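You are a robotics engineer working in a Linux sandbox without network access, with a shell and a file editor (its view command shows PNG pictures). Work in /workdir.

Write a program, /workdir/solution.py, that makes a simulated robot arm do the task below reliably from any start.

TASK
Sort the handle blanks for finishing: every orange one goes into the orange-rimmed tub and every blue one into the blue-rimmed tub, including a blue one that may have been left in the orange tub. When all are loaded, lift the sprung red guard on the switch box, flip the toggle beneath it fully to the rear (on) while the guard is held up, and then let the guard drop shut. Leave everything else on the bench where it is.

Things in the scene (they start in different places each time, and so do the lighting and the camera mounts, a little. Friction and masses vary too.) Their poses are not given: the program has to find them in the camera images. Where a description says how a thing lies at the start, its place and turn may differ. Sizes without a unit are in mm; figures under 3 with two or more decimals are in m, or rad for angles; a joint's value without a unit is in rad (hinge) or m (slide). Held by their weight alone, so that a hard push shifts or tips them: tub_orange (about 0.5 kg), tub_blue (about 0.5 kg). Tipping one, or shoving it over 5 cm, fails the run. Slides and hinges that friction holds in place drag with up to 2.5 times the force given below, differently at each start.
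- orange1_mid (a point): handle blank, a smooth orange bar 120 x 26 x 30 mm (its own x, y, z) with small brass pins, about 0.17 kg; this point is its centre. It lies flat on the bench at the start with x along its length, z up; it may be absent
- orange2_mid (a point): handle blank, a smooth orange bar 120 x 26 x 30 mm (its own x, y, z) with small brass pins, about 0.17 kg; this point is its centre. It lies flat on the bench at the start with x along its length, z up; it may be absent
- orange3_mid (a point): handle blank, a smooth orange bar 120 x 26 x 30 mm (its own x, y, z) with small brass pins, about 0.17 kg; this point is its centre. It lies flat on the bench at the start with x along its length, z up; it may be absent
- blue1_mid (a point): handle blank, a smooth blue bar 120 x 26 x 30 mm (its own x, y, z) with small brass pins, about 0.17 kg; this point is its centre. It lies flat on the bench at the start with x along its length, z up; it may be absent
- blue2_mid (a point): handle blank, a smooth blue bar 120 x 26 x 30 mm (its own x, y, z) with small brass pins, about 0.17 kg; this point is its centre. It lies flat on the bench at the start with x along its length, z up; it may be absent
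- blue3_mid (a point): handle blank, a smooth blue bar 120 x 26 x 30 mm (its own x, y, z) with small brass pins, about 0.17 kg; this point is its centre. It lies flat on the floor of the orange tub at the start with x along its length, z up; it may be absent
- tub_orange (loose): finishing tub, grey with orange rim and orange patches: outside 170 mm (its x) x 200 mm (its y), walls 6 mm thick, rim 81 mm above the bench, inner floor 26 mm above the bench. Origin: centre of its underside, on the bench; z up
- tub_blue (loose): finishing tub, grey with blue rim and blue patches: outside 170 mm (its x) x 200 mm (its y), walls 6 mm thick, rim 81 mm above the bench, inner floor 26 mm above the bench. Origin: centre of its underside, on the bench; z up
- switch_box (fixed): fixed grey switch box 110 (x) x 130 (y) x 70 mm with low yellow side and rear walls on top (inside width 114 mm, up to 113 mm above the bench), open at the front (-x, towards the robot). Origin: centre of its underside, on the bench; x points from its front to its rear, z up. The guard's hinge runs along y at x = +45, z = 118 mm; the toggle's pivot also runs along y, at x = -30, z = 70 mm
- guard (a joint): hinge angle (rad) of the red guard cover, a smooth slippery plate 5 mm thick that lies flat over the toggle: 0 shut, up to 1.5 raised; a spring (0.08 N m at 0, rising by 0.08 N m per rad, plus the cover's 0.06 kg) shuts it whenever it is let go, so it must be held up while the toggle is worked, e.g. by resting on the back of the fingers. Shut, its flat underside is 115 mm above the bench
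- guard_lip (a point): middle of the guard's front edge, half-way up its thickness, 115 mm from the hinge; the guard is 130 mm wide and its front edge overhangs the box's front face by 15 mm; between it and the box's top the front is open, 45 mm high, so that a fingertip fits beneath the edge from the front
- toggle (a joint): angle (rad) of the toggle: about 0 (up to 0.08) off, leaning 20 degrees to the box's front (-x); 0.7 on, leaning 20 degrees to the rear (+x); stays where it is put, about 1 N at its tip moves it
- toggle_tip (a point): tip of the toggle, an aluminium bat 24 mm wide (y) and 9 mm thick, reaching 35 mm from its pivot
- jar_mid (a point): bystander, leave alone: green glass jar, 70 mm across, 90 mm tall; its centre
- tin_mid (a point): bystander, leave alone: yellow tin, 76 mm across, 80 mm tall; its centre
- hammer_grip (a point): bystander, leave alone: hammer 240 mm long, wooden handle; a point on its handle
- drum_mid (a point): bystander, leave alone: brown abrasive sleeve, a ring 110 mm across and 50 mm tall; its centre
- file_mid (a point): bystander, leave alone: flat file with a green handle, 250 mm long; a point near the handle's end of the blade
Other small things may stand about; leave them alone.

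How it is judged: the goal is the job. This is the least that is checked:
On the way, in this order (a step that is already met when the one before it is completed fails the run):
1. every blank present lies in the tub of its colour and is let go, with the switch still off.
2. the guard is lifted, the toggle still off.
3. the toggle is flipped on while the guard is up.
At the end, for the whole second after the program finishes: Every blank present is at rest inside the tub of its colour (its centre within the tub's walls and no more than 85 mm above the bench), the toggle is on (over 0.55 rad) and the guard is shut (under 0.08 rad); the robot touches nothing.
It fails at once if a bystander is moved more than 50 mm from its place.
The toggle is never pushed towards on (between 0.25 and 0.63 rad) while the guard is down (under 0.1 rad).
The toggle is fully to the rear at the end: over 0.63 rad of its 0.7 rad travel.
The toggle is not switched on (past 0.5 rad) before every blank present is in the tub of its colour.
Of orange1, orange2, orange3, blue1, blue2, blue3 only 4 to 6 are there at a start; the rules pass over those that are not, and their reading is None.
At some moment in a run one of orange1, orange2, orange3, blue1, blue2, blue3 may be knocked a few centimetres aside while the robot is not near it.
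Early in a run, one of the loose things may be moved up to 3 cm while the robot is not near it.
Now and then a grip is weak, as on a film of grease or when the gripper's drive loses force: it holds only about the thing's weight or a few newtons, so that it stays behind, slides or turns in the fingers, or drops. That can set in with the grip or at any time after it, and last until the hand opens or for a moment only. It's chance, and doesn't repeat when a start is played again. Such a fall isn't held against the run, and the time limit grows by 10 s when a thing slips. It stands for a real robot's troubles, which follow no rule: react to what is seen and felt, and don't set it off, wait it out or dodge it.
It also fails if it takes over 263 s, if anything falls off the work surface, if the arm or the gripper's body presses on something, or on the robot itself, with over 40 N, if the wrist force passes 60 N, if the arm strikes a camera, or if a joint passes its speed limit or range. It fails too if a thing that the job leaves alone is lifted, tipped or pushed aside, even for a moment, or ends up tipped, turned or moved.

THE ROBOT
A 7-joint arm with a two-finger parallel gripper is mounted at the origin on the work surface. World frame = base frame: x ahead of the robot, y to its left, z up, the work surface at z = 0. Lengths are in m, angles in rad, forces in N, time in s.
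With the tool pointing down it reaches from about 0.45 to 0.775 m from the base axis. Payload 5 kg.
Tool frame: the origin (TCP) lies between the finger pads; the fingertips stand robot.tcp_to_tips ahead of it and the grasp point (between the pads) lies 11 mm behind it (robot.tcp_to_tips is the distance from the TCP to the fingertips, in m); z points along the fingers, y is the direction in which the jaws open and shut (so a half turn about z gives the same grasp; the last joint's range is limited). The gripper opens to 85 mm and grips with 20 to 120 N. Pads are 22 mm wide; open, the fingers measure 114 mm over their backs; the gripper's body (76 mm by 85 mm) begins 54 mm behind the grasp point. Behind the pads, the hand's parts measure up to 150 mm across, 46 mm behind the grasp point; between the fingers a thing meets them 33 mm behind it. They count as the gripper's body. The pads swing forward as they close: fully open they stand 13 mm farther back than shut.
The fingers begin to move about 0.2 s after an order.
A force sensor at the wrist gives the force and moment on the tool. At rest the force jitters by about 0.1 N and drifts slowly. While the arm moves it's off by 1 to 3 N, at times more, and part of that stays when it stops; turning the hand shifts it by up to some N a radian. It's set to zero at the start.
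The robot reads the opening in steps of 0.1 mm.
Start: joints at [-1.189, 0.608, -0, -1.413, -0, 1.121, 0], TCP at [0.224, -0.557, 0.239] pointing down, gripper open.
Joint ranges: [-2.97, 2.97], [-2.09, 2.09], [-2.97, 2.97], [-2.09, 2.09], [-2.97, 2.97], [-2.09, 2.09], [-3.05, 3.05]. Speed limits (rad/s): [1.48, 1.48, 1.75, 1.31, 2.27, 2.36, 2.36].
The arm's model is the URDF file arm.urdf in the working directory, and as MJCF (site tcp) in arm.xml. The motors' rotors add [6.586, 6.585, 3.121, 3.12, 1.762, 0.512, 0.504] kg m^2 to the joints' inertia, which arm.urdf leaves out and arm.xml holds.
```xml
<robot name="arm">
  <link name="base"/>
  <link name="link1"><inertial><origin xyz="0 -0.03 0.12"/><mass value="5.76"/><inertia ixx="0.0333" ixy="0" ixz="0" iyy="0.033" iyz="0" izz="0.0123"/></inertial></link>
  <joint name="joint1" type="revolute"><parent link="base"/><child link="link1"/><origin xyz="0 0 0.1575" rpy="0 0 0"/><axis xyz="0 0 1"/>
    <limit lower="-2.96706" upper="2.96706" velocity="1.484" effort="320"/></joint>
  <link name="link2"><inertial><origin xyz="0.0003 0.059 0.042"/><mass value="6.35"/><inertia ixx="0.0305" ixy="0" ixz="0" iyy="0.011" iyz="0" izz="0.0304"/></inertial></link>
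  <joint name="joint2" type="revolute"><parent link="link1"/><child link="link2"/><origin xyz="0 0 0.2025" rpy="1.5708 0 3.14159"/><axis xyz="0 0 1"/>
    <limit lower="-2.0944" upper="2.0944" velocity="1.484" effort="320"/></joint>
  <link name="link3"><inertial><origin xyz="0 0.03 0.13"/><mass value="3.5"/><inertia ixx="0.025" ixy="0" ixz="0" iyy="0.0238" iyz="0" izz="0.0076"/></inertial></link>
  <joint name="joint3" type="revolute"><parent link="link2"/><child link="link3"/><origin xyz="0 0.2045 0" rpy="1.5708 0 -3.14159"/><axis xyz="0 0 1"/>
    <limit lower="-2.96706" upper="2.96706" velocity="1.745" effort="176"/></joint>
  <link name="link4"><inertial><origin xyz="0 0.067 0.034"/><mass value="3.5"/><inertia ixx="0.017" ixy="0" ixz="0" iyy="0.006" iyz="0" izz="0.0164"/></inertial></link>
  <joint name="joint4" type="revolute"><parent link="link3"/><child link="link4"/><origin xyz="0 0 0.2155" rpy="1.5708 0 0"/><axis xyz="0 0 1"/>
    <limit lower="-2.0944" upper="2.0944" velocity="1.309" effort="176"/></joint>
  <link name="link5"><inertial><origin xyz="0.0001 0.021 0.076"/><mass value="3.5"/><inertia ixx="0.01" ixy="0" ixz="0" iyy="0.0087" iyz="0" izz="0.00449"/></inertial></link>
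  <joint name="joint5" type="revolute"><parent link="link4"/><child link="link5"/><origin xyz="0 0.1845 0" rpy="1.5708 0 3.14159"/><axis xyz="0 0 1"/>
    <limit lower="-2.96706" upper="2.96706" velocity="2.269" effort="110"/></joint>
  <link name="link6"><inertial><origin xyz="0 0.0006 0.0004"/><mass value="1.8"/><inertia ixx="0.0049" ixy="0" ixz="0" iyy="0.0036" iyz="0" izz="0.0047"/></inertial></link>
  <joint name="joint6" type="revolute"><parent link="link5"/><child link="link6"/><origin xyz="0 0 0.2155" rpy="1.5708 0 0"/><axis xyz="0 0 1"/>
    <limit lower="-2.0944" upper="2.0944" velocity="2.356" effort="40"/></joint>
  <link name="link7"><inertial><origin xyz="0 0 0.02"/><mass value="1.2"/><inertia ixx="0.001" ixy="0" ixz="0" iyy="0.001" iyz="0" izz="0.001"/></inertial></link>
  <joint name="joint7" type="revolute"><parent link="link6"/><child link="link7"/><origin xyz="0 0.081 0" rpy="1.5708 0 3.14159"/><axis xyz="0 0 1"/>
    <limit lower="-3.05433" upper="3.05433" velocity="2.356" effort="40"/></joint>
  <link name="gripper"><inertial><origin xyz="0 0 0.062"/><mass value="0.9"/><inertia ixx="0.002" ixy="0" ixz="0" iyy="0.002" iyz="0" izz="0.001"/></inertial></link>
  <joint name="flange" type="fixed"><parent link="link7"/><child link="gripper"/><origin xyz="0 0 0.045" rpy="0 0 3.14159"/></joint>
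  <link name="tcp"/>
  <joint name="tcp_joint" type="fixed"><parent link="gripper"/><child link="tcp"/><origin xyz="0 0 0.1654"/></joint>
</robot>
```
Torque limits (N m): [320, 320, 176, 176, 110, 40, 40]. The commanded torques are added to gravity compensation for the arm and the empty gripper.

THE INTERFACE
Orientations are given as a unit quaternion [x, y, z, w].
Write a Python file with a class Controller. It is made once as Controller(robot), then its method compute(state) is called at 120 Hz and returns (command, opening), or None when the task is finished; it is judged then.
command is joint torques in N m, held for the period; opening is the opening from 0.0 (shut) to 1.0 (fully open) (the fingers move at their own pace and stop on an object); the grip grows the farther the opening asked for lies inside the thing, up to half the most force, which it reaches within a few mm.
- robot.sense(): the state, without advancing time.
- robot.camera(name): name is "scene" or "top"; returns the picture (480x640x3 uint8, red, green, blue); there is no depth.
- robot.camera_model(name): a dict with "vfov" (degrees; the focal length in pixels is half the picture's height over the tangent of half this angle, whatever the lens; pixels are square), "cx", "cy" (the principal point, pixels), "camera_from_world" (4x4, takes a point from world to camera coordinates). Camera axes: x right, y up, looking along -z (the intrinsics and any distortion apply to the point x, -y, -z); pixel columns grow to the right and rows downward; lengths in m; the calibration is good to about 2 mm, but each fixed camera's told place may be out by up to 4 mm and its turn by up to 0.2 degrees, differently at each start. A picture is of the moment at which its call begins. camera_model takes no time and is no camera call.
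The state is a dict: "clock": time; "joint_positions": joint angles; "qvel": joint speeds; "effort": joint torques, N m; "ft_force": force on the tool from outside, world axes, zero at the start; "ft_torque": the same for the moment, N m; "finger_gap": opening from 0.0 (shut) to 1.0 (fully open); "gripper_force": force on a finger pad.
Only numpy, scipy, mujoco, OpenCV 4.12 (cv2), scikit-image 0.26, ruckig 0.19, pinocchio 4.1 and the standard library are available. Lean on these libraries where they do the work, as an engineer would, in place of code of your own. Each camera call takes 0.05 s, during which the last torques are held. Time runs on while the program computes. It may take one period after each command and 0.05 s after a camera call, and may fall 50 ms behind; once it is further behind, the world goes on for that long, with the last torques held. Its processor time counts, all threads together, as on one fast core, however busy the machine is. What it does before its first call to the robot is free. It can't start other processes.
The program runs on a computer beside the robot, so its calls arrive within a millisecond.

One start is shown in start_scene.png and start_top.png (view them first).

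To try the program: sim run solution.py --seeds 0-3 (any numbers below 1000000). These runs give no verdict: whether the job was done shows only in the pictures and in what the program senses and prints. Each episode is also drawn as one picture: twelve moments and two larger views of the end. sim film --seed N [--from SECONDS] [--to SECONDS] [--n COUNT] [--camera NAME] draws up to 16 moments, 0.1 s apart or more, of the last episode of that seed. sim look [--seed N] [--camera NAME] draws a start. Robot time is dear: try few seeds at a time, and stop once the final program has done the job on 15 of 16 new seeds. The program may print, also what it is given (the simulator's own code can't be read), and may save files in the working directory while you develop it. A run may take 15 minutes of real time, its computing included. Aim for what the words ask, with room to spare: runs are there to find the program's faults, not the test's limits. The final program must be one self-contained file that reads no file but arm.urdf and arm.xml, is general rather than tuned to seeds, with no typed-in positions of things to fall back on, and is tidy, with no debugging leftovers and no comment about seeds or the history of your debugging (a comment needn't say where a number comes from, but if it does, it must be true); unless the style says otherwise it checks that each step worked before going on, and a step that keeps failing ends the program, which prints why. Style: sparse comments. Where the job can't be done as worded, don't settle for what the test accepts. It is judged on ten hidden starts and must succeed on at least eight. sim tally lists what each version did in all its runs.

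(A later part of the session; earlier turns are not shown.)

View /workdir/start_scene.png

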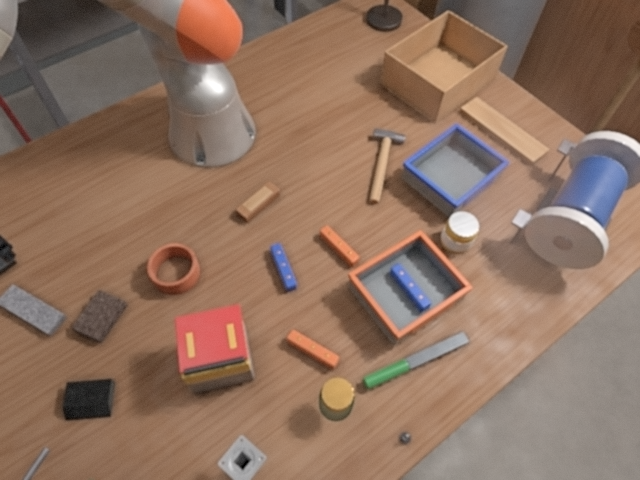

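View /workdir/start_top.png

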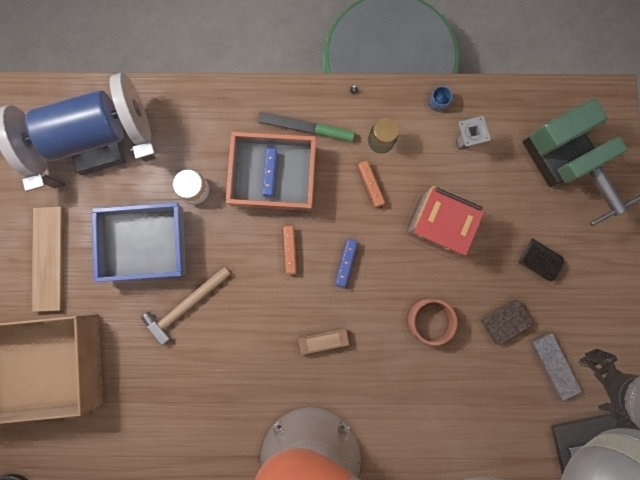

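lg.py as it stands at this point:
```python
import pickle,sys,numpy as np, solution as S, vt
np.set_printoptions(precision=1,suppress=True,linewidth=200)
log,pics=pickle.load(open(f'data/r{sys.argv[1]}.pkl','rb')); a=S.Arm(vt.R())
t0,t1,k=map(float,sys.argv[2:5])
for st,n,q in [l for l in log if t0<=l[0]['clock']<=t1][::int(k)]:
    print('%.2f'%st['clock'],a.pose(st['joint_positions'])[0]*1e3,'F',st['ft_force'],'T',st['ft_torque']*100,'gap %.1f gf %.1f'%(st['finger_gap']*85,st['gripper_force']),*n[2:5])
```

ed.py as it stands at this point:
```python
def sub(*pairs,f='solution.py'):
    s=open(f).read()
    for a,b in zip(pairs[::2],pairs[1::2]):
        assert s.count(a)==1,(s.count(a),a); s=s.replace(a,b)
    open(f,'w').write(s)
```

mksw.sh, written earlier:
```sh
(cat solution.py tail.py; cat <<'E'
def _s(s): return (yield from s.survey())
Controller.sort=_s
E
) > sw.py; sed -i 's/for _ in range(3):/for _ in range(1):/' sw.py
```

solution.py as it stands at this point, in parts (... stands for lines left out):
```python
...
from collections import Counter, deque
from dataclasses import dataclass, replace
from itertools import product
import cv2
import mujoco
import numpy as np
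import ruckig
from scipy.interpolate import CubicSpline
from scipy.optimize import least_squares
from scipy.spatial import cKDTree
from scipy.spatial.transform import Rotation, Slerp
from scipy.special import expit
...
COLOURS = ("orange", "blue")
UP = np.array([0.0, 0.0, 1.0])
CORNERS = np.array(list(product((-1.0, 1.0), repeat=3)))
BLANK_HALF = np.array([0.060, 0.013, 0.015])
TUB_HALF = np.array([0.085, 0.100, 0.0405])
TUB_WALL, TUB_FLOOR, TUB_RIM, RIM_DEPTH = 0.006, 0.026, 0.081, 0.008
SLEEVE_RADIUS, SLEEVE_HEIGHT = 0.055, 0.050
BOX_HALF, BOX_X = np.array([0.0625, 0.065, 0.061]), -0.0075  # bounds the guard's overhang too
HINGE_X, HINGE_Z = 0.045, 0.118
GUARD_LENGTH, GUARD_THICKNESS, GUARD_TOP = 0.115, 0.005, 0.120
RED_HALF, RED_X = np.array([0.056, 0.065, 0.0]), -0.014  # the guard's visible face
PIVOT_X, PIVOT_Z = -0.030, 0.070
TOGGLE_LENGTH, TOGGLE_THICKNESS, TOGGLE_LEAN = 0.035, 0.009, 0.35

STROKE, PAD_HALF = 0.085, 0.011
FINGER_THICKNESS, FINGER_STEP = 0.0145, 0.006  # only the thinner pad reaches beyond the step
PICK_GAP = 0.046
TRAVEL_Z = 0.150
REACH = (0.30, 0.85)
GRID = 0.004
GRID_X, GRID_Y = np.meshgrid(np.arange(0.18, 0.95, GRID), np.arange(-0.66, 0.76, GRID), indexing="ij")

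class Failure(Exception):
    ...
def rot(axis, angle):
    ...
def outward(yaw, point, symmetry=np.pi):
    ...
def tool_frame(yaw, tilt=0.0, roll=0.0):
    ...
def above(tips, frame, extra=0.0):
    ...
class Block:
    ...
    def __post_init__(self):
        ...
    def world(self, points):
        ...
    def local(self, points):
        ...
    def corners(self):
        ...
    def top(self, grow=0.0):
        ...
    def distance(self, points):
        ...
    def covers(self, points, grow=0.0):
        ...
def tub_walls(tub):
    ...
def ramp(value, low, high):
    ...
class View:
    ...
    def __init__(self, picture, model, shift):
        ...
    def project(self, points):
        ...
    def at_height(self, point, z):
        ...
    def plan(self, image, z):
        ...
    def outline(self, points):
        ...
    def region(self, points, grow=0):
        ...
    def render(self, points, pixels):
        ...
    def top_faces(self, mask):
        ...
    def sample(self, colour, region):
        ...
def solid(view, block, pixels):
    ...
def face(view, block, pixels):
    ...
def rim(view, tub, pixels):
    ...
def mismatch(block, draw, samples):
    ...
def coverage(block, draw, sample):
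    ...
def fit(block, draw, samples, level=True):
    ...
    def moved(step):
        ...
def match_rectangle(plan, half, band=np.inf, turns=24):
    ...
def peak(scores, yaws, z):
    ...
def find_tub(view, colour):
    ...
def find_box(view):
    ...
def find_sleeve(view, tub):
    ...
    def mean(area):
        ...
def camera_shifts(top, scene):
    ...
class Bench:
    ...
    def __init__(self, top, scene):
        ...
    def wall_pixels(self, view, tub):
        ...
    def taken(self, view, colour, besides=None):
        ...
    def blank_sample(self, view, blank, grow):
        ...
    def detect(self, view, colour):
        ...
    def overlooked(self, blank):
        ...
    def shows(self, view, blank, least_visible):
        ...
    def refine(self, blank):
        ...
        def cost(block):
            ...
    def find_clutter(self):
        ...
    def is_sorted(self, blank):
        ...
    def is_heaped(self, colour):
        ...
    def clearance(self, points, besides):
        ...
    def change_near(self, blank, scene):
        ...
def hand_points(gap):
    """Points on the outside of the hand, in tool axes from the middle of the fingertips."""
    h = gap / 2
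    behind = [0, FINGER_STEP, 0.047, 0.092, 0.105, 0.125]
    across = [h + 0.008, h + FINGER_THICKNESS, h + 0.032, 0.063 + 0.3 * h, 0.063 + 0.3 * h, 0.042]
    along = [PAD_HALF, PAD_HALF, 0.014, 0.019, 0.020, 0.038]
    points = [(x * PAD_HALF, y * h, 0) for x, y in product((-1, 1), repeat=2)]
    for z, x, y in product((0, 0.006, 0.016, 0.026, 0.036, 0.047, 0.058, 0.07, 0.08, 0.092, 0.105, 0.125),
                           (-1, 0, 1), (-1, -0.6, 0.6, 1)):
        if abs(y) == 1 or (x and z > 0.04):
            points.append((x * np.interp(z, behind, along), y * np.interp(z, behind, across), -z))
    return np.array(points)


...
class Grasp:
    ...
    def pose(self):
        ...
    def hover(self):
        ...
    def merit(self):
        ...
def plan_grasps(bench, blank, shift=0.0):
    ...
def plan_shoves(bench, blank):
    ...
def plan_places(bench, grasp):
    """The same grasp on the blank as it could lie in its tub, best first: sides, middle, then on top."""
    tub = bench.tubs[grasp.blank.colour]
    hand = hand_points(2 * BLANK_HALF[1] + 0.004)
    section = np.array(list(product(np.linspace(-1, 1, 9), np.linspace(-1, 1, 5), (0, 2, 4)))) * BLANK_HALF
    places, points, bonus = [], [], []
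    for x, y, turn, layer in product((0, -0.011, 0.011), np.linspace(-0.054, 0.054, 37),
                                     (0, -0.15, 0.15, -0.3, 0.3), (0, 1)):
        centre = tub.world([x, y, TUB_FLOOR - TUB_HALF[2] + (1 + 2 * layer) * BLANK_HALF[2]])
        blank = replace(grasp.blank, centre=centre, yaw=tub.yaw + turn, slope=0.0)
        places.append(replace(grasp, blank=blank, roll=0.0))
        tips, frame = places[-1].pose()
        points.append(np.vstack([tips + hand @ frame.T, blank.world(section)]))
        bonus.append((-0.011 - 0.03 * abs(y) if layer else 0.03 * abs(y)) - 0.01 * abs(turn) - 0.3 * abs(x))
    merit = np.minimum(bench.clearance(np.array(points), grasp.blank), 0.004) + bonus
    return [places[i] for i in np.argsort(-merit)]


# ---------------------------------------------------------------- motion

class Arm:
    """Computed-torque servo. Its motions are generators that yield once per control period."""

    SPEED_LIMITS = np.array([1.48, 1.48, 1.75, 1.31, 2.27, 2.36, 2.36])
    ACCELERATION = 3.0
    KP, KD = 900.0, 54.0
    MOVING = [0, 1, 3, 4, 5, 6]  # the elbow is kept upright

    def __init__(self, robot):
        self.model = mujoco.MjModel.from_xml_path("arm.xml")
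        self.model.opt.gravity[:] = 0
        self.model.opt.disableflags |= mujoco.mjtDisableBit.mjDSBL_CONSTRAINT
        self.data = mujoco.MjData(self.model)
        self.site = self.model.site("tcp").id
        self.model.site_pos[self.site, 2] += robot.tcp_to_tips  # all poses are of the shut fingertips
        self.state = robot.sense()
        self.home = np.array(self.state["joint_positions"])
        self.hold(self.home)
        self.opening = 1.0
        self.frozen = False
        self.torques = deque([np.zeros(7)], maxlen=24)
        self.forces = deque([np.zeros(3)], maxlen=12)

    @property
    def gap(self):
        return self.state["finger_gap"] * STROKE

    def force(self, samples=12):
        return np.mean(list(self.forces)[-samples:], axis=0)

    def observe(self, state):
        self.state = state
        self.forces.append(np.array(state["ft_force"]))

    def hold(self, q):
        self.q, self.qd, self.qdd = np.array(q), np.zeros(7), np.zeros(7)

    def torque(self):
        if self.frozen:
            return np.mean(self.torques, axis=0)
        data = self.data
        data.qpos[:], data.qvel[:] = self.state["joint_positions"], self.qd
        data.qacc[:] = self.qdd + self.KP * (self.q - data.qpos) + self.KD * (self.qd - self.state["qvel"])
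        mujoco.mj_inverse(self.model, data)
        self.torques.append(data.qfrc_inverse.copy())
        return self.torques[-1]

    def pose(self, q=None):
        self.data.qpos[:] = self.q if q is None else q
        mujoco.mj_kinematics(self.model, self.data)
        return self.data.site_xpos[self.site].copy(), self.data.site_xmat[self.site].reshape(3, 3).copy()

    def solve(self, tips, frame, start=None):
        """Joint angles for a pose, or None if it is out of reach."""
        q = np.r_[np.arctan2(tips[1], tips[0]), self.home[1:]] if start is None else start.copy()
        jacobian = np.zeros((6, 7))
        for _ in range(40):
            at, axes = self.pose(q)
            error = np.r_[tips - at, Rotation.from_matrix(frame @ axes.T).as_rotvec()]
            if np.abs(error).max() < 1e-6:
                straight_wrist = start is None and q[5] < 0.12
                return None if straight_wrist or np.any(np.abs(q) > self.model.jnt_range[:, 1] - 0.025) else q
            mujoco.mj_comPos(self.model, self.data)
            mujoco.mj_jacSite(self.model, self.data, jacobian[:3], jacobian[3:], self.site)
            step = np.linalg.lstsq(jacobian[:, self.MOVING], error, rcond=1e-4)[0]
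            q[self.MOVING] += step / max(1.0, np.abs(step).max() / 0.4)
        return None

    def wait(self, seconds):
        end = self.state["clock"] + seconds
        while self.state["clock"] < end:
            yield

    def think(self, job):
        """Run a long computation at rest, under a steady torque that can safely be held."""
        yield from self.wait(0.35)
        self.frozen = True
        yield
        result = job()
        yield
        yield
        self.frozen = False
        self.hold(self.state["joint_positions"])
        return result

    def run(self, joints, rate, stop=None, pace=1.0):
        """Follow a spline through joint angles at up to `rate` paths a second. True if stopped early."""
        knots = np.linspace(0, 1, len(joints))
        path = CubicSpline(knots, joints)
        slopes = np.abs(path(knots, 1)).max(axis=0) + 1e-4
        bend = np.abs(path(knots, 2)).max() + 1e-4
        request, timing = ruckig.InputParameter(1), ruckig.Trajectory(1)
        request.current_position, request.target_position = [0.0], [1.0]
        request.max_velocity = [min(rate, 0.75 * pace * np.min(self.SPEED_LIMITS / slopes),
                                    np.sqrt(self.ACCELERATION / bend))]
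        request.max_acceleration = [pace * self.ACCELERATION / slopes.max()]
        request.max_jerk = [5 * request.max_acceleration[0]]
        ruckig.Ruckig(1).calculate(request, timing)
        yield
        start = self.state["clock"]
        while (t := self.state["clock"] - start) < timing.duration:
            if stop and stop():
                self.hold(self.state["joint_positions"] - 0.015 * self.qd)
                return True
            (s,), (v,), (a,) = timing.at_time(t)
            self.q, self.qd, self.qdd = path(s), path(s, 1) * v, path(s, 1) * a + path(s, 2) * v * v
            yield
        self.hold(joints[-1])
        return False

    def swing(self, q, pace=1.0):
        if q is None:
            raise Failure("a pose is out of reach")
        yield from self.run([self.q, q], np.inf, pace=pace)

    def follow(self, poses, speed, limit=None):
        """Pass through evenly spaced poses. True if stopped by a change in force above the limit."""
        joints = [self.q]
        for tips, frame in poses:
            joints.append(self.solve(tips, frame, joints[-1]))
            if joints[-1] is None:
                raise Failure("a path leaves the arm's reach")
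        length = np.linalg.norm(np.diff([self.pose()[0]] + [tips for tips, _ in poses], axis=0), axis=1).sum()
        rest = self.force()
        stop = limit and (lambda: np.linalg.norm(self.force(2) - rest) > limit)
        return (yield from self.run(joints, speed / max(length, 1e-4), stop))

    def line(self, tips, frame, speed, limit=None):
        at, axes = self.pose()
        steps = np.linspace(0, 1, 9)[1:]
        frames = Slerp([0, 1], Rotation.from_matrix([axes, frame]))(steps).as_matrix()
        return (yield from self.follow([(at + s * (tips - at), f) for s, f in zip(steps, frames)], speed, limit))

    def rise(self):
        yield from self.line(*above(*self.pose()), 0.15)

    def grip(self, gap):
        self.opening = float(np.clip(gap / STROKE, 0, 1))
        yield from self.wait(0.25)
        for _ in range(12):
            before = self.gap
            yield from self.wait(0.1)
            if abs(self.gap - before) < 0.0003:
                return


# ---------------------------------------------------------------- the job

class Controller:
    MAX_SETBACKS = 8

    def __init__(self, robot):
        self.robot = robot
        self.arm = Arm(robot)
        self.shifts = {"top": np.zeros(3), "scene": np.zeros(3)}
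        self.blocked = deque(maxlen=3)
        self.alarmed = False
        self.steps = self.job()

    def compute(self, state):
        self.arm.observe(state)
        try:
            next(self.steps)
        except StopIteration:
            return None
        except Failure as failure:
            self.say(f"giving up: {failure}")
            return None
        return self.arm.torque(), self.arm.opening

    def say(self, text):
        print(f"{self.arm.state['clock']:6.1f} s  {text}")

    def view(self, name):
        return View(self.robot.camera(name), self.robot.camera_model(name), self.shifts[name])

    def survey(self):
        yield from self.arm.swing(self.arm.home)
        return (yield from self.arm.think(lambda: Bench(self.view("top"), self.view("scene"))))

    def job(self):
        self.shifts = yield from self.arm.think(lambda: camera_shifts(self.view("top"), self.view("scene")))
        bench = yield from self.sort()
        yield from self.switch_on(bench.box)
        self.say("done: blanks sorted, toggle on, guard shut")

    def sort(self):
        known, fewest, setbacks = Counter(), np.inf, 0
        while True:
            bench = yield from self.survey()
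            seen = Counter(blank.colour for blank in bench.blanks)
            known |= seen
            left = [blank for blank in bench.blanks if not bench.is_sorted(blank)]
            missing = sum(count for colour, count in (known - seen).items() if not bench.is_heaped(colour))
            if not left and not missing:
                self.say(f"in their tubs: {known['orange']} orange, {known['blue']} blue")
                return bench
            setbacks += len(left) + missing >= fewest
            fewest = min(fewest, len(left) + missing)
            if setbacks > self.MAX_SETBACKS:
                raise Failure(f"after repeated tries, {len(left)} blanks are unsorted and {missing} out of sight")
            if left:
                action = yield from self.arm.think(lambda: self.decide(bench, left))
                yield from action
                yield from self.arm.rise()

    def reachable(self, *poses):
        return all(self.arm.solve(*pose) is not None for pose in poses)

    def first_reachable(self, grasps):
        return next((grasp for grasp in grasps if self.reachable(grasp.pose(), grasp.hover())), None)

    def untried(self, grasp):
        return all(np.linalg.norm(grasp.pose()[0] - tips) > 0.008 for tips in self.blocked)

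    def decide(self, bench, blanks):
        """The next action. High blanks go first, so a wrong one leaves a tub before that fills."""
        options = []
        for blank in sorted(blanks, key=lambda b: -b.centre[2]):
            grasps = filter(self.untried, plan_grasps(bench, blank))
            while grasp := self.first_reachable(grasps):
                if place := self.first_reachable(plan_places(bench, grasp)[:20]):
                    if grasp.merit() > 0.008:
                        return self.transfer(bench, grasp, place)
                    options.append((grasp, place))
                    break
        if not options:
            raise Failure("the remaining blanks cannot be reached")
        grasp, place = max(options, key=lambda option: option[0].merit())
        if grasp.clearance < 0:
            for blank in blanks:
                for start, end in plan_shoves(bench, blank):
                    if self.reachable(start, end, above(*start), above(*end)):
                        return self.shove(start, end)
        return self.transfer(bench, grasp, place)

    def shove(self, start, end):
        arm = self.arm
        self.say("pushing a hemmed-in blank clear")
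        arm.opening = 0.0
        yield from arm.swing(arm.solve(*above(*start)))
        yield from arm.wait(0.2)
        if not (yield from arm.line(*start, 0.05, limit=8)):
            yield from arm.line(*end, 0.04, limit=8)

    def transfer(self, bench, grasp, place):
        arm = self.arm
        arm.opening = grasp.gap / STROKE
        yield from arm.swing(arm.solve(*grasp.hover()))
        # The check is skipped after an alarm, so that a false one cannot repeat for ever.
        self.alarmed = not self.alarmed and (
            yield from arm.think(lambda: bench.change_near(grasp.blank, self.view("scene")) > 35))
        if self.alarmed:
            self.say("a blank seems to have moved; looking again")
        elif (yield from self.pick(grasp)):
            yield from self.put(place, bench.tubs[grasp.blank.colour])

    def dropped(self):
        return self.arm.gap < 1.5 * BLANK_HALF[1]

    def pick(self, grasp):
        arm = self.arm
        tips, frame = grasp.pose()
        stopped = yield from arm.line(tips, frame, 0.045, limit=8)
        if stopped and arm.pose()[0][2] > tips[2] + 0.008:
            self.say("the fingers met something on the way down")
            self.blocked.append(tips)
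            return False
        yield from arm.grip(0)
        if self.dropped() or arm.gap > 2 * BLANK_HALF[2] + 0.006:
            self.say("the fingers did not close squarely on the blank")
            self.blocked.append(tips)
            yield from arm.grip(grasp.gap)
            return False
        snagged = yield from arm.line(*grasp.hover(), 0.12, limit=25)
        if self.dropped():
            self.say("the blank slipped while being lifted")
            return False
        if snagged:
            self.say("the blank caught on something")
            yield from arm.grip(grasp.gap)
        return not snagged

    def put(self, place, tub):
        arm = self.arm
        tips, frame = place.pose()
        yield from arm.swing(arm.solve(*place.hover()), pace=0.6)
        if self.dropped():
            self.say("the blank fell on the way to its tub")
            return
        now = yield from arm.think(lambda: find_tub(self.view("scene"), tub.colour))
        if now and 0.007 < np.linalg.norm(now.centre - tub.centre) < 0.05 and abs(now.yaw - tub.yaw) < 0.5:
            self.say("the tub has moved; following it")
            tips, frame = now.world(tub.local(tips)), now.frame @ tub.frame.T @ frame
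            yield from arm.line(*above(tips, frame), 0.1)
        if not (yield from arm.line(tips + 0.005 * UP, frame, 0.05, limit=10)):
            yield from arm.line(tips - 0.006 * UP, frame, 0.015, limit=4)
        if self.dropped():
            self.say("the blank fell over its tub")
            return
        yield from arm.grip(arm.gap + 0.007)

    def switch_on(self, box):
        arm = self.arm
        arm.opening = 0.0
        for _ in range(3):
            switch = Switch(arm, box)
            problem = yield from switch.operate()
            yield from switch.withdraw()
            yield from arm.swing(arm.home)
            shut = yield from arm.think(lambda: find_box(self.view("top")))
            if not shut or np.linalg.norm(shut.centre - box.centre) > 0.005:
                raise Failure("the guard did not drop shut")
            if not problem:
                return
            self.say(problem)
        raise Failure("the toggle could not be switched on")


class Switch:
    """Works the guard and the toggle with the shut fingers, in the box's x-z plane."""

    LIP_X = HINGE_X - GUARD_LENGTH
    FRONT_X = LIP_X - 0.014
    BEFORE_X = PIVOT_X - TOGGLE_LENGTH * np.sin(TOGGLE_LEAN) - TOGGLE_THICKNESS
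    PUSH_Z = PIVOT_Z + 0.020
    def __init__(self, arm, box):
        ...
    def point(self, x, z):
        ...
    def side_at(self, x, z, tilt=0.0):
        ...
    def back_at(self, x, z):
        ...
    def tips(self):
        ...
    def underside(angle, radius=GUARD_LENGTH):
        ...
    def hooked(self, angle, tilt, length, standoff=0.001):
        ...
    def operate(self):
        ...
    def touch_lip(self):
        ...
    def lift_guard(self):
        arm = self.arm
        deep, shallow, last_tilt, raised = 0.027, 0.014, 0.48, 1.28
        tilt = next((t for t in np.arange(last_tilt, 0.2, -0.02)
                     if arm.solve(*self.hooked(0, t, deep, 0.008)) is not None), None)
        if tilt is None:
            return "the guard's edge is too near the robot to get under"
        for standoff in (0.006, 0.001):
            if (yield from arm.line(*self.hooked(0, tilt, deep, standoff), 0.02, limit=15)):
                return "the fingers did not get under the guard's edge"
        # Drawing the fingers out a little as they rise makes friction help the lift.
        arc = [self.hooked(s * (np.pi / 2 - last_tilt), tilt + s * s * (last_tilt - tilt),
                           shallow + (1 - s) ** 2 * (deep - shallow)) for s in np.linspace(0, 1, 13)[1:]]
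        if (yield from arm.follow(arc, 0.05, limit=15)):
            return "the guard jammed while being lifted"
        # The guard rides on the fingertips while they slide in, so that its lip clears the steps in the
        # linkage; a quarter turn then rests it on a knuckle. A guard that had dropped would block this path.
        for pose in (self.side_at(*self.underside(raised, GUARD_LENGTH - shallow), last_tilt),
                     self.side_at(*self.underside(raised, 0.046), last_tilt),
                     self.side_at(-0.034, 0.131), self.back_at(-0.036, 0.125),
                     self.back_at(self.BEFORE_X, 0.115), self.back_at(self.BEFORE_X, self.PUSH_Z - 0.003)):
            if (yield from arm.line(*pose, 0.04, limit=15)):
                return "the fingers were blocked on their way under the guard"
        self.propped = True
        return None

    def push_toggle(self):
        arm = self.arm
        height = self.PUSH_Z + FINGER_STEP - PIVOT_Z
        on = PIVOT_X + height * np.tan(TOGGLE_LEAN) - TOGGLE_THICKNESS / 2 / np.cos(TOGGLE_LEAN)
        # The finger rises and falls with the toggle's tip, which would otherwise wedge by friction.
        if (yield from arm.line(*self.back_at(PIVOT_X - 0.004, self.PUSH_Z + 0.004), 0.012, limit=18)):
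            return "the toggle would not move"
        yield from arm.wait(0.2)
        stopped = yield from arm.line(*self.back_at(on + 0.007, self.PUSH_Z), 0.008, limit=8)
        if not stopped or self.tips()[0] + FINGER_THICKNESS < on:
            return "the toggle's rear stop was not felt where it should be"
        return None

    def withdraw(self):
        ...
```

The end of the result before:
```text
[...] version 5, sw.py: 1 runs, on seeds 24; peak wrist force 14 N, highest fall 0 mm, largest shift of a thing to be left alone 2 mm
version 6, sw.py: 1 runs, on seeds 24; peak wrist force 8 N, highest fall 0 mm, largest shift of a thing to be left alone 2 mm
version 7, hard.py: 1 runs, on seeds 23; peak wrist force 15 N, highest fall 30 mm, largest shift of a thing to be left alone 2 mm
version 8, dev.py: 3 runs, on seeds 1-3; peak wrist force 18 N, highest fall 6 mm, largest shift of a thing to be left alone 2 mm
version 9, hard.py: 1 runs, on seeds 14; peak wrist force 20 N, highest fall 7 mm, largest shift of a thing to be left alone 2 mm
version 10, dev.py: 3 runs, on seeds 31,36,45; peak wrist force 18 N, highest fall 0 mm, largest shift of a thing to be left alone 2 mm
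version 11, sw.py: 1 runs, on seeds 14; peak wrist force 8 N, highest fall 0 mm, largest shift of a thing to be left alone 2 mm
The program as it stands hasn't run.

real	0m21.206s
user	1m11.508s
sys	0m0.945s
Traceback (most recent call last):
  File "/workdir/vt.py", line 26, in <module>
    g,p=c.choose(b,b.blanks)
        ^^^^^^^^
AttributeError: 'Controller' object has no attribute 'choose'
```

```bash
cd /workdir; python lg.py 195396546 18 24 3 | grep _push | cut -c1-100
```

```text
20.62 [ 494.8 -278.5   86.9] F [-1.5  1.  -0.8] T [16.6 27.1 -1.3] gap -0.0 gf 0.0 operate:883 _push
20.65 [ 494.8 -278.5   86.9] F [-1.8  1.3 -1. ] T [18.5 30.9 -0.8] gap -0.0 gf 0.0 operate:883 _push
20.68 [ 494.8 -278.6   86.9] F [-1.7  1.5 -1. ] T [21.4 27.4 -1.4] gap -0.0 gf 0.0 operate:883 _push
20.70 [ 494.9 -278.7   87. ] F [-1.7  1.5 -0.6] T [20.8 28.8  0.1] gap -0.0 gf 0.0 operate:883 _push
20.73 [ 495.1 -278.8   87.1] F [-1.5  1.7 -0.7] T [20.6 27.  -2.8] gap -0.0 gf 0.0 operate:883 _push
20.75 [ 495.4 -278.9   87.1] F [-1.5  1.6 -0.7] T [21.5 24.9 -0.8] gap -0.0 gf 0.0 operate:883 _push
20.77 [ 495.6 -279.1   87.3] F [-1.9  1.6 -0.7] T [22.8 26.6 -1.2] gap -0.0 gf 0.0 operate:883 _push
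20.80 [ 495.8 -279.2   87.3] F [-2.   1.5 -1. ] T [20.4 28.2 -0.2] gap -0.0 gf 0.0 operate:883 _push
20.82 [ 496.  -279.4   87.5] F [-1.8  1.6 -0.9] T [21.1 29.5 -1.1] gap -0.0 gf 0.0 operate:883 _push
20.85 [ 496.3 -279.6   87.6] F [-1.5  1.9 -0.9] T [22.3 26.1 -1.9] gap -0.0 gf 0.0 operate:883 _push
20.88 [ 496.5 -279.7   87.7] F [-1.6  1.6 -0.9] T [20.1 29.4 -1.3] gap -0.0 gf 0.0 operate:883 _push
20.90 [ 496.7 -279.9   87.8] F [-1.6  1.1 -0.9] T [17.2 29.2 -2.3] gap -0.0 gf 0.0 operate:883 _push
20.93 [ 496.9 -280.    88. ] F [-1.5  1.5 -0.6] T [19.  26.7 -1.7] gap -0.0 gf 0.0 operate:883 _push
20.95 [ 497.2 -280.2   88.1] F [-1.7  1.7 -1.2] T [20.6 28.2 -2. ] gap -0.0 gf 0.0 operate:883 _push
20.98 [ 497.4 -280.3   88.2] F [-1.7  1.3 -1. ] T [19.5 29.5 -1.5] gap -0.0 gf 0.0 operate:883 _push
21.00 [ 497.6 -280.5   88.3] F [-1.9  1.6 -1.1] T [18.5 28.3 -1.4] gap -0.0 gf 0.0 operate:883 _push
21.02 [ 497.9 -280.7   88.4] F [-1.9  1.5 -0.7] T [20.4 28.4  0.6] gap -0.0 gf 0.0 operate:883 _push
21.05 [ 498.1 -280.8   88.5] F [-2.1  1.6 -0.6] T [20.7 30.8 -1. ] gap -0.0 gf 0.0 operate:883 _push
21.07 [ 498.3 -281.    88.6] F [-1.8  2.  -0.9] T [25.  28.9  1.9] gap -0.0 gf 0.0 operate:883 _push
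21.10 [ 498.5 -281.2   88.8] F [-1.6  1.5 -0.7] T [18.3 26.5 -2. ] gap -0.0 gf 0.0 operate:883 _push
21.12 [ 498.7 -281.3   88.9] F [-1.6  2.1 -1. ] T [24.9 28.  -1. ] gap -0.0 gf 0.0 operate:883 _push
21.15 [ 499.  -281.5   89. ] F [-2.2  1.2 -0.9] T [17.5 30.1 -2.7] gap -0.0 gf 0.0 operate:883 _push
21.18 [ 499.2 -281.7   89.1] F [-2.   1.5 -0.6] T [19.  28.1 -1.9] gap -0.0 gf 0.0 operate:883 _push
21.20 [ 499.4 -281.8   89.2] F [-2.   1.9 -0.7] T [23.3 27.  -0.1] gap -0.0 gf 0.0 operate:883 _push
21.23 [ 499.6 -282.    89.3] F [-2.1  2.1 -1.2] T [21.7 28.1  1. ] gap -0.0 gf 0.0 operate:883 _push
21.25 [ 499.8 -282.1   89.4] F [-2.1  1.6 -0.7] T [20.6 28.5 -3. ] gap -0.0 gf 0.0 operate:883 _push
21.27 [ 500.  -282.3   89.5] F [-3.5  2.5 -2.3] T [43.  60.2 -2.4] gap -0.0 gf 0.9 operate:883 _push
21.30 [ 500.1 -282.3   89.6] F [-3.3  2.8 -2.2] T [44.4 60.2 -3.2] gap -0.0 gf 0.9 operate:883 _push
21.32 [ 500.2 -282.4   89.7] F [-3.5  2.8 -2.4] T [46.  62.8 -2.9] gap -0.0 gf 1.0 operate:883 _push
21.35 [ 500.3 -282.5   89.8] F [-3.6  3.  -2.2] T [53.7 60.1  2.8] gap -0.0 gf 1.0 operate:883 _push
21.38 [ 500.5 -282.7   89.9] F [-3.6  3.2 -1.9] T [51.1 64.1 -1.4] gap -0.0 gf 1.0 operate:883 _push
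21.40 [ 500.8 -282.8   90. ] F [-3.6  2.9 -1.8] T [50.1 63.2 -1.2] gap -0.0 gf 1.1 operate:883 _push
21.43 [ 501.  -282.9   90.1] F [-3.7  2.6 -1.6] T [43.3 67.2 -3. ] gap -0.0 gf 1.1 operate:883 _push
21.45 [ 501.2 -283.1   90.2] F [-3.5  3.2 -1.7] T [49.  65.2  0.8] gap -0.0 gf 1.1 operate:883 _push
21.48 [ 501.4 -283.3   90.3] F [-3.8  3.1 -1.6] T [53.9 65.3  0.1] gap -0.0 gf 1.1 operate:883 _push
21.50 [ 501.6 -283.4   90.5] F [-3.5  3.2 -1.5] T [55.6 63.9  0.4] gap -0.0 gf 1.1 operate:883 _push
21.52 [ 501.9 -283.6   90.6] F [-3.6  2.7 -1.6] T [47.9 68.2 -2.4] gap -0.0 gf 1.1 operate:883 _push
21.55 [ 502.1 -283.8   90.7] F [-3.5  3.  -1.4] T [54.7 62.5  0.9] gap -0.0 gf 1.1 operate:883 _push
21.57 [ 502.3 -283.9   90.8] F [-3.4  3.1 -1.8] T [53.  62.2  0.7] gap -0.0 gf 1.1 operate:883 _push
21.60 [ 502.5 -284.1   90.9] F [-3.6  3.1 -1.4] T [51.3 65.7 -2.7] gap -0.0 gf 1.1 operate:883 _push
21.62 [ 502.7 -284.2   91. ] F [-4.   3.1 -1.5] T [51.2 69.4 -1.9] gap -0.0 gf 1.1 operate:883 _push
21.65 [ 503.  -284.4   91.1] F [-3.8  3.  -1.7] T [49.1 66.2 -1.2] gap -0.0 gf 1.1 operate:883 _push
21.68 [ 503.2 -284.5   91.2] F [-3.5  3.  -1.7] T [50.2 67.6  1.1] gap -0.0 gf 1.1 operate:883 _push
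21.70 [ 503.4 -284.7   91.3] F [-3.3  2.8 -1.4] T [50.2 61.5 -0.7] gap -0.0 gf 1.1 operate:883 _push
21.73 [ 503.6 -284.9   91.4] F [-3.2  2.8 -1.8] T [48.3 63.7 -2.2] gap -0.0 gf 1.0 operate:883 _push
21.75 [ 503.9 -285.    91.6] F [-3.2  3.  -2.1] T [38.8 63.8 -3.5] gap -0.0 gf 0.9 operate:883 _push
21.77 [ 504.1 -285.2   91.7] F [-3.1  3.2 -2.4] T [48.2 59.6  1.1] gap -0.0 gf 0.9 operate:883 _push
21.80 [ 504.4 -285.4   91.8] F [-2.9  2.9 -2.2] T [49.  57.9  0.2] gap -0.0 gf 0.9 operate:883 _push
21.82 [ 504.5 -285.5   91.9] F [-3.3  3.1 -3. ] T [51.2 58.9 -0.8] gap -0.0 gf 0.9 operate:883 _push
21.85 [ 504.8 -285.7   92. ] F [-3.3  2.9 -2.9] T [45.8 64.4 -1.9] gap -0.0 gf 0.9 operate:883 _push
21.88 [ 505.  -285.9   92.1] F [-3.3  2.6 -2.5] T [44.6 61.4 -2.6] gap -0.0 gf 0.9 operate:883 _push
21.90 [ 505.3 -286.    92.2] F [-3.5  2.6 -2.8] T [42.6 62.6 -1.9] gap -0.0 gf 0.9 operate:883 _push
21.93 [ 505.5 -286.2   92.4] F [-3.5  2.5 -2.6] T [43.7 64.3 -1.3] gap -0.0 gf 0.9 operate:883 _push
21.95 [ 505.7 -286.4   92.5] F [-3.4  2.7 -2.5] T [42.6 64.6 -3.7] gap -0.0 gf 0.9 operate:883 _push
21.98 [ 505.9 -286.5   92.6] F [-3.3  3.  -2.8] T [50.7 61.7  2.3] gap -0.0 gf 0.9 operate:883 _push
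22.00 [ 506.2 -286.7   92.7] F [-3.8  2.5 -2.5] T [39.9 66.8 -1.4] gap -0.0 gf 0.9 operate:883 _push
22.02 [ 506.4 -286.8   92.8] F [-3.9  2.8 -2.9] T [40.7 66.8 -2.9] gap -0.0 gf 0.9 operate:883 _push
22.05 [ 506.6 -287.    93. ] F [-3.6  3.  -2.4] T [49.1 62.3  1. ] gap -0.0 gf 0.9 operate:883 _push
22.07 [ 506.8 -287.2   93. ] F [-3.5  2.9 -2.9] T [50.5 59.4 -0.4] gap -0.0 gf 0.9 operate:883 _push
22.10 [ 507.  -287.3   93.1] F [-3.7  2.7 -2.8] T [45.4 65.4 -2.4] gap -0.0 gf 1.0 operate:883 _push
22.12 [ 507.3 -287.5   93.3] F [-3.8  2.9 -1.6] T [49.1 65.1 -0.9] gap -0.0 gf 0.8 operate:883 _push
22.15 [ 507.5 -287.6   93.4] F [-4.   2.7 -1.6] T [41.8 71.3 -3.4] gap -0.0 gf 0.8 operate:883 _push
22.18 [ 507.8 -287.8   93.6] F [-4.1  3.  -1.6] T [48.7 65.4  0.2] gap -0.0 gf 0.8 operate:883 _push
22.20 [ 507.9 -288.    93.7] F [-3.7  2.8 -1.4] T [46.5 67.  -1.2] gap -0.0 gf 0.8 operate:883 _push
22.23 [ 508.1 -288.    93.7] F [-3.7  2.4 -1.3] T [38.4 69.3 -3.7] gap -0.0 gf 0.8 operate:883 _push
22.25 [ 508.1 -288.1   93.8] F [-3.9  2.7 -1.4] T [43.9 68.4 -1.2] gap -0.0 gf 0.8 operate:883 _push
22.27 [ 508.1 -288.    93.8] F [-3.8  3.  -1.8] T [47.5 63.6 -0.5] gap -0.0 gf 0.8 operate:883 _push
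22.30 [ 508.1 -288.    93.7] F [-3.9  2.9 -1.5] T [47.4 67.5  1.2] gap -0.0 gf 0.9 operate:883 _push
22.32 [ 508.1 -288.1   93.7] F [-4.   2.7 -1.4] T [45.8 68.1 -0.9] gap -0.0 gf 0.9 operate:883 _push
22.35 [ 508.2 -288.1   93.7] F [-3.9  2.5 -1. ] T [37.7 69.8 -3.6] gap -0.0 gf 0.8 operate:883 _push
22.38 [ 508.1 -288.1   93.7] F [-3.5  3.1 -1.2] T [51.7 60.3  2. ] gap -0.0 gf 0.9 operate:883 _push
22.40 [ 508.1 -288.1   93.7] F [-3.7  2.8 -1.6] T [50.8 66.4  0.9] gap -0.0 gf 0.9 operate:883 _push
22.43 [ 508.2 -288.1   93.8] F [-3.4  2.6 -2.4] T [42.9 68.  -2.6] gap -0.0 gf 0.8 operate:883 _push
22.45 [ 508.2 -288.1   93.7] F [-3.4  3.  -2.1] T [52.1 63.2  2.4] gap -0.0 gf 0.9 operate:883 _push
22.48 [ 508.2 -288.1   93.7] F [-3.6  2.9 -1.3] T [43.5 63.5 -0.4] gap -0.0 gf 0.9 operate:883 _push
22.50 [ 508.1 -288.1   93.7] F [-3.7  3.  -0.9] T [49.1 58.   2.3] gap -0.0 gf 0.8 operate:883 _push
22.52 [ 508.2 -288.1   93.7] F [-4.2  3.4 -0.6] T [51.  68.7 -0.2] gap -0.0 gf 1.0 operate:883 _push
22.55 [ 508.3 -288.2   93.7] F [-4.3  3.5  0. ] T [52.7 71.3 -0.7] gap -0.0 gf 1.3 operate:883 _push
22.57 [ 508.4 -288.3   93.7] F [-4.5  3.2  1.5] T [47.3 75.1 -0.9] gap -0.0 gf 1.6 operate:883 _push
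22.60 [ 508.6 -288.4   93.7] F [-4.5  3.1  2.6] T [50.4 76.  -0.7] gap -0.0 gf 1.9 operate:883 _push
22.62 [ 508.7 -288.5   93.7] F [-4.7  3.5  3.4] T [51.9 78.5 -2.2] gap -0.0 gf 2.2 operate:883 _push
22.65 [ 508.9 -288.6   93.7] F [-4.7  3.6  4.2] T [53.  79.6 -1.2] gap -0.0 gf 2.3 operate:883 _push
22.68 [ 509.1 -288.8   93.7] F [-4.7  3.6  5.2] T [53.9 78.3 -1.7] gap -0.0 gf 2.5 operate:883 _push
22.70 [ 509.3 -288.9   93.7] F [-4.5  3.7  6.1] T [56.8 77.  -0.6] gap -0.0 gf 2.7 operate:883 _push
```

```bash
cd /workdir; python - <<'E'
from ed import sub
sub('0.0145, 0.006  #','0.0145, 0.011  #','behind = [0, FINGER_STEP,','behind = [0, 0.006,',
'PUSH_Z = PIVOT_Z + 0.020','PUSH_Z = PIVOT_Z + 0.015  # keeps the finger\'s step below the top of the toggle',
'self.PUSH_Z - 0.003))','self.PUSH_Z))','self.PUSH_Z + 0.004)','self.PUSH_Z + 0.003)',
"tip, which would otherwise wedge by friction.","tip, so that it rubs less.",
'0.008, limit=8)','0.008, limit=10)')
E
sh mksw.sh; cat >> sw.py <<'E'
def _twice(s):
    r=yield from _push(s); print(r)
    yield from s.arm.line(*s.back_at(s.BEFORE_X,s.PUSH_Z),.04)
    return (yield from _push(s))
Switch.push_toggle=_twice
E
sim run sw.py --seeds 14,35 | tee o.txt; python lg.py $(awk '/ id /{print $2;exit}' o.txt) 18.5 24.2 18 | cut -c1-110
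```

```text
seed 14: ran (35.5 s, 1.91 s of it while the program computed)
  peaks (forces smoothed over 0.04 s; joint_speed as a share of its limit): {'wrist_N': 13.43, 'joint_speed': 0.75}
  printed:
    id 197421076
    lip corr 0.0030
    push -48.5:2.4 -46.2:2.7 -44.5:6.5 -42.5:7.2 -40.0:6.8 -37.5:6.4 -35.2:5.5 -35.0:5.2 -34.3:5.7 -32.8:6.0 -31.3:6.2 -29.7:6.0 -28.0:6.2 -26.4:5.8 -24.7:5.5 -24.1:5.6 -23.7:8.3 -23.6:10.5
    None
    push -48.5:2.7 -46.2:2.4 -43.9:2.8 -41.6:3.0 -39.2:2.8 -36.9:2.9 -34.7:2.6 -34.5:2.4 -33.8:3.2 -32.3:2.8 -30.7:2.9 -29.1:3.0 -27.6:3.0 -26.0:3.6 -24.5:3.4 -24.1:3.3 -23.8:6.6 -23.8:8.9
      34.1 s  done: blanks sorted, toggle on, guard shut
seed 35: ran (35.07 s, 1.97 s of it while the program computed)
  peaks (forces smoothed over 0.04 s; joint_speed as a share of its limit): {'wrist_N': 11.61, 'joint_speed': 0.75}
  printed:
    id 197421153
    lip corr -0.0011
    push -48.6:2.7 -46.1:2.6 -44.1:4.9 -42.0:5.4 -39.7:4.8 -37.2:4.7 -34.9:4.1 -34.8:4.3 -34.1:4.2 -32.5:4.7 -31.0:4.6 -29.4:4.8 -27.8:4.7 -26.2:4.7 -24.6:4.7 -24.0:4.7 -23.7:8.2 -23.6:9.9
    None
    push -48.6:2.6 -46.1:2.3 -43.9:2.3 -41.6:2.8 -39.2:2.8 -36.9:2.6 -34.6:2.5 -34.5:2.5 -33.8:3.0 -32.3:3.0 -30.7:3.2 -29.2:3.2 -27.6:3.3 -26.0:3.3 -24.5:3.8 -24.0:3.5 -23.8:7.2 -23.7:9.4
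      33.7 s  done: blanks sorted, toggle on, guard shut
seed 14 drawn, picture: /workdir/pics/film_24_14.png
seed 35 drawn, picture: /workdir/pics/film_24_35.png
2 run
18.50 [ 508.5 -288.4  126.9] F [-1.4  0.7  0.1] T [ 8.8 25.6 -7.9] gap -0.0 gf 0.0 operate:883 lift_guard:919 
18.65 [ 507.9 -287.9  126. ] F [-2.1  1.2 -0.3] T [11.9 24.5 -3.7] gap -0.0 gf 0.0 operate:883 lift_guard:919 
18.80 [ 507.4 -287.6  125.4] F [-2.   0.6 -0.6] T [ 7.8 26.  -3.6] gap -0.0 gf 0.0 operate:883 lift_guard:919 
18.95 [ 507.2 -287.4  125.1] F [-1.6  0.2 -1. ] T [ 6.7 28.3 -2.9] gap -0.0 gf 0.0 operate:883 lift_guard:919 
19.10 [ 507.  -287.3  124.9] F [-1.4  0.5 -0.6] T [ 8.4 23.9 -2.6] gap -0.0 gf 0.0 operate:883 lift_guard:919 
19.25 [ 507.  -287.3  124.9] F [-1.3  0.2 -0.2] T [ 8.2 23.4 -4.7] gap -0.0 gf 0.0 operate:883 lift_guard:919 
19.40 [ 504.3 -285.3  122.7] F [-1.3  1.2 -0. ] T [14.3 20.1 -0.7] gap -0.0 gf 0.0 operate:883 lift_guard:919 
19.55 [ 500.3 -282.4  119.3] F [-1.5  1.1 -0.3] T [15.4 19.3 -0.3] gap -0.0 gf 0.0 operate:883 lift_guard:919 
19.70 [ 496.3 -279.5  116. ] F [-1.6  1.4 -1.2] T [15.8 23.1  0. ] gap -0.0 gf 0.0 operate:883 lift_guard:919 
19.85 [ 494.9 -278.5  114.9] F [-0.9  1.1 -0.5] T [16.8 20.3 -0.5] gap -0.0 gf 0.0 operate:883 lift_guard:919 
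20.00 [ 494.9 -278.5  111.8] F [-1.6  1.2 -0.6] T [16.7 22.9 -0.2] gap -0.0 gf 0.0 operate:883 lift_guard:919 
20.15 [ 494.8 -278.5  105.8] F [-1.5  1.5 -0.4] T [17.3 22.9  0.1] gap -0.0 gf 0.0 operate:883 lift_guard:919 
20.30 [ 494.9 -278.5   99.8] F [-1.5  1.7 -0.8] T [18.7 24.5 -1.4] gap -0.0 gf 0.0 operate:883 lift_guard:919 
20.45 [ 494.8 -278.5   93.8] F [-1.6  1.4 -0.7] T [15.4 26.7  0.6] gap -0.0 gf 0.0 operate:883 lift_guard:919 
20.60 [ 494.8 -278.5   87.7] F [-1.5  1.3 -0.6] T [20.1 28.3 -1.6] gap -0.0 gf 0.0 operate:883 lift_guard:919 
20.75 [ 494.9 -278.5   85. ] F [-1.2  1.7  0.4] T [13.1 14.8  1.5] gap 0.0 gf 0.0 operate:883 _twice:978 _push
20.90 [ 495.7 -279.1   85.2] F [-1.9  1.6  1. ] T [12.3 18.8 -0.1] gap 0.0 gf 0.0 operate:883 _twice:978 _push
21.05 [ 497.2 -280.2   85.4] F [-2.1  1.6  0.8] T [11.1 18.1  1.3] gap 0.0 gf 0.0 operate:883 _twice:978 _push
21.20 [ 498.6 -281.2   85.8] F [-1.5  1.4 -0. ] T [10.2 13.7  0.1] gap 0.0 gf 0.0 operate:883 _twice:978 _push
21.35 [ 500.  -282.2   86.1] F [-3.9  2.9  0.1] T [43.4 61.5 -1.3] gap -0.0 gf 1.2 operate:883 _twice:978 _pus
21.50 [ 500.8 -282.8   86.3] F [-6.   4.4  4.5] T [ 77.6 106.7  -1.7] gap -0.0 gf 2.6 operate:883 _twice:978 _
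21.65 [ 502.  -283.7   86.7] F [-5.7  5.   4.9] T [ 80.6 103.1  -0.5] gap -0.0 gf 2.5 operate:883 _twice:978 _
21.80 [ 503.6 -284.8   87.1] F [-5.5  4.3  4.5] T [65.2 99.8 -0.1] gap -0.0 gf 2.2 operate:883 _twice:978 _pus
21.95 [ 505.1 -285.9   87.3] F [-5.2  4.1  3.1] T [62.4 86.7 -1.3] gap -0.0 gf 1.8 operate:883 _twice:978 _pus
22.10 [ 506.6 -287.    87.6] F [-4.7  3.7  3.1] T [57.2 80.4  0.6] gap -0.0 gf 1.7 operate:883 _twice:978 _pus
22.25 [ 508.  -288.    87.9] F [-4.3  3.4  2.9] T [57.3 71.1 -0.1] gap -0.0 gf 1.5 operate:883 _twice:978 _pus
22.40 [ 508.1 -288.    87.9] F [-4.4  3.4  2.7] T [54.7 71.4 -1.1] gap -0.0 gf 1.4 operate:883 _twice:978 _pus
22.55 [ 508.2 -288.    87.9] F [-4.9  3.3  2.2] T [50.6 80.6 -3. ] gap -0.0 gf 1.5 operate:883 _twice:978 _pus
22.70 [ 509.  -288.7   87.7] F [-4.4  3.3  2.7] T [52.2 75.8 -1. ] gap -0.0 gf 1.4 operate:883 _twice:978 _pus
22.85 [ 510.  -289.4   87.5] F [-4.9  3.4  2.7] T [51.9 79.5 -2.2] gap -0.0 gf 1.5 operate:883 _twice:978 _pus
23.00 [ 510.9 -290.    87.3] F [-4.8  4.1  3.5] T [59.6 80.  -0.7] gap -0.0 gf 1.7 operate:883 _twice:978 _pus
23.15 [ 511.9 -290.7   87.1] F [-4.9  4.   3.6] T [60.9 77.4 -0.4] gap -0.0 gf 1.7 operate:883 _twice:978 _pus
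23.30 [ 512.9 -291.4   86.9] F [-5.   3.5  3.9] T [55.6 79.6 -1.2] gap -0.0 gf 1.7 operate:883 _twice:978 _pus
23.45 [ 513.9 -292.1   86.6] F [-4.9  3.6  4. ] T [53.4 73.4  0.2] gap -0.0 gf 1.7 operate:883 _twice:978 _pus
23.60 [ 514.8 -292.9   86.4] F [-4.4  3.3  3.8] T [50.7 73.7  0.6] gap -0.0 gf 1.8 operate:883 _twice:978 _pus
23.75 [ 515.9 -293.5   86.2] F [-4.5  3.3  4.3] T [46.5 71.3 -0.5] gap -0.0 gf 1.8 operate:883 _twice:978 _pus
23.90 [ 516.9 -294.3   86. ] F [-4.3  3.5  4.6] T [51.  66.  -0.2] gap -0.0 gf 1.8 operate:883 _twice:978 _pus
24.05 [ 517.4 -294.7   85.9] F [-8.4  6.2 10. ] T [102.2 145.   -0.9] gap -0.0 gf 5.0 operate:883 _twice:978 _
24.20 [ 515.8 -293.5   85.6] F [-1.5  1.9 -2.2] T [25.7 31.9 -0.5] gap -0.0 gf 0.0 operate:883 _twice:979 line
```

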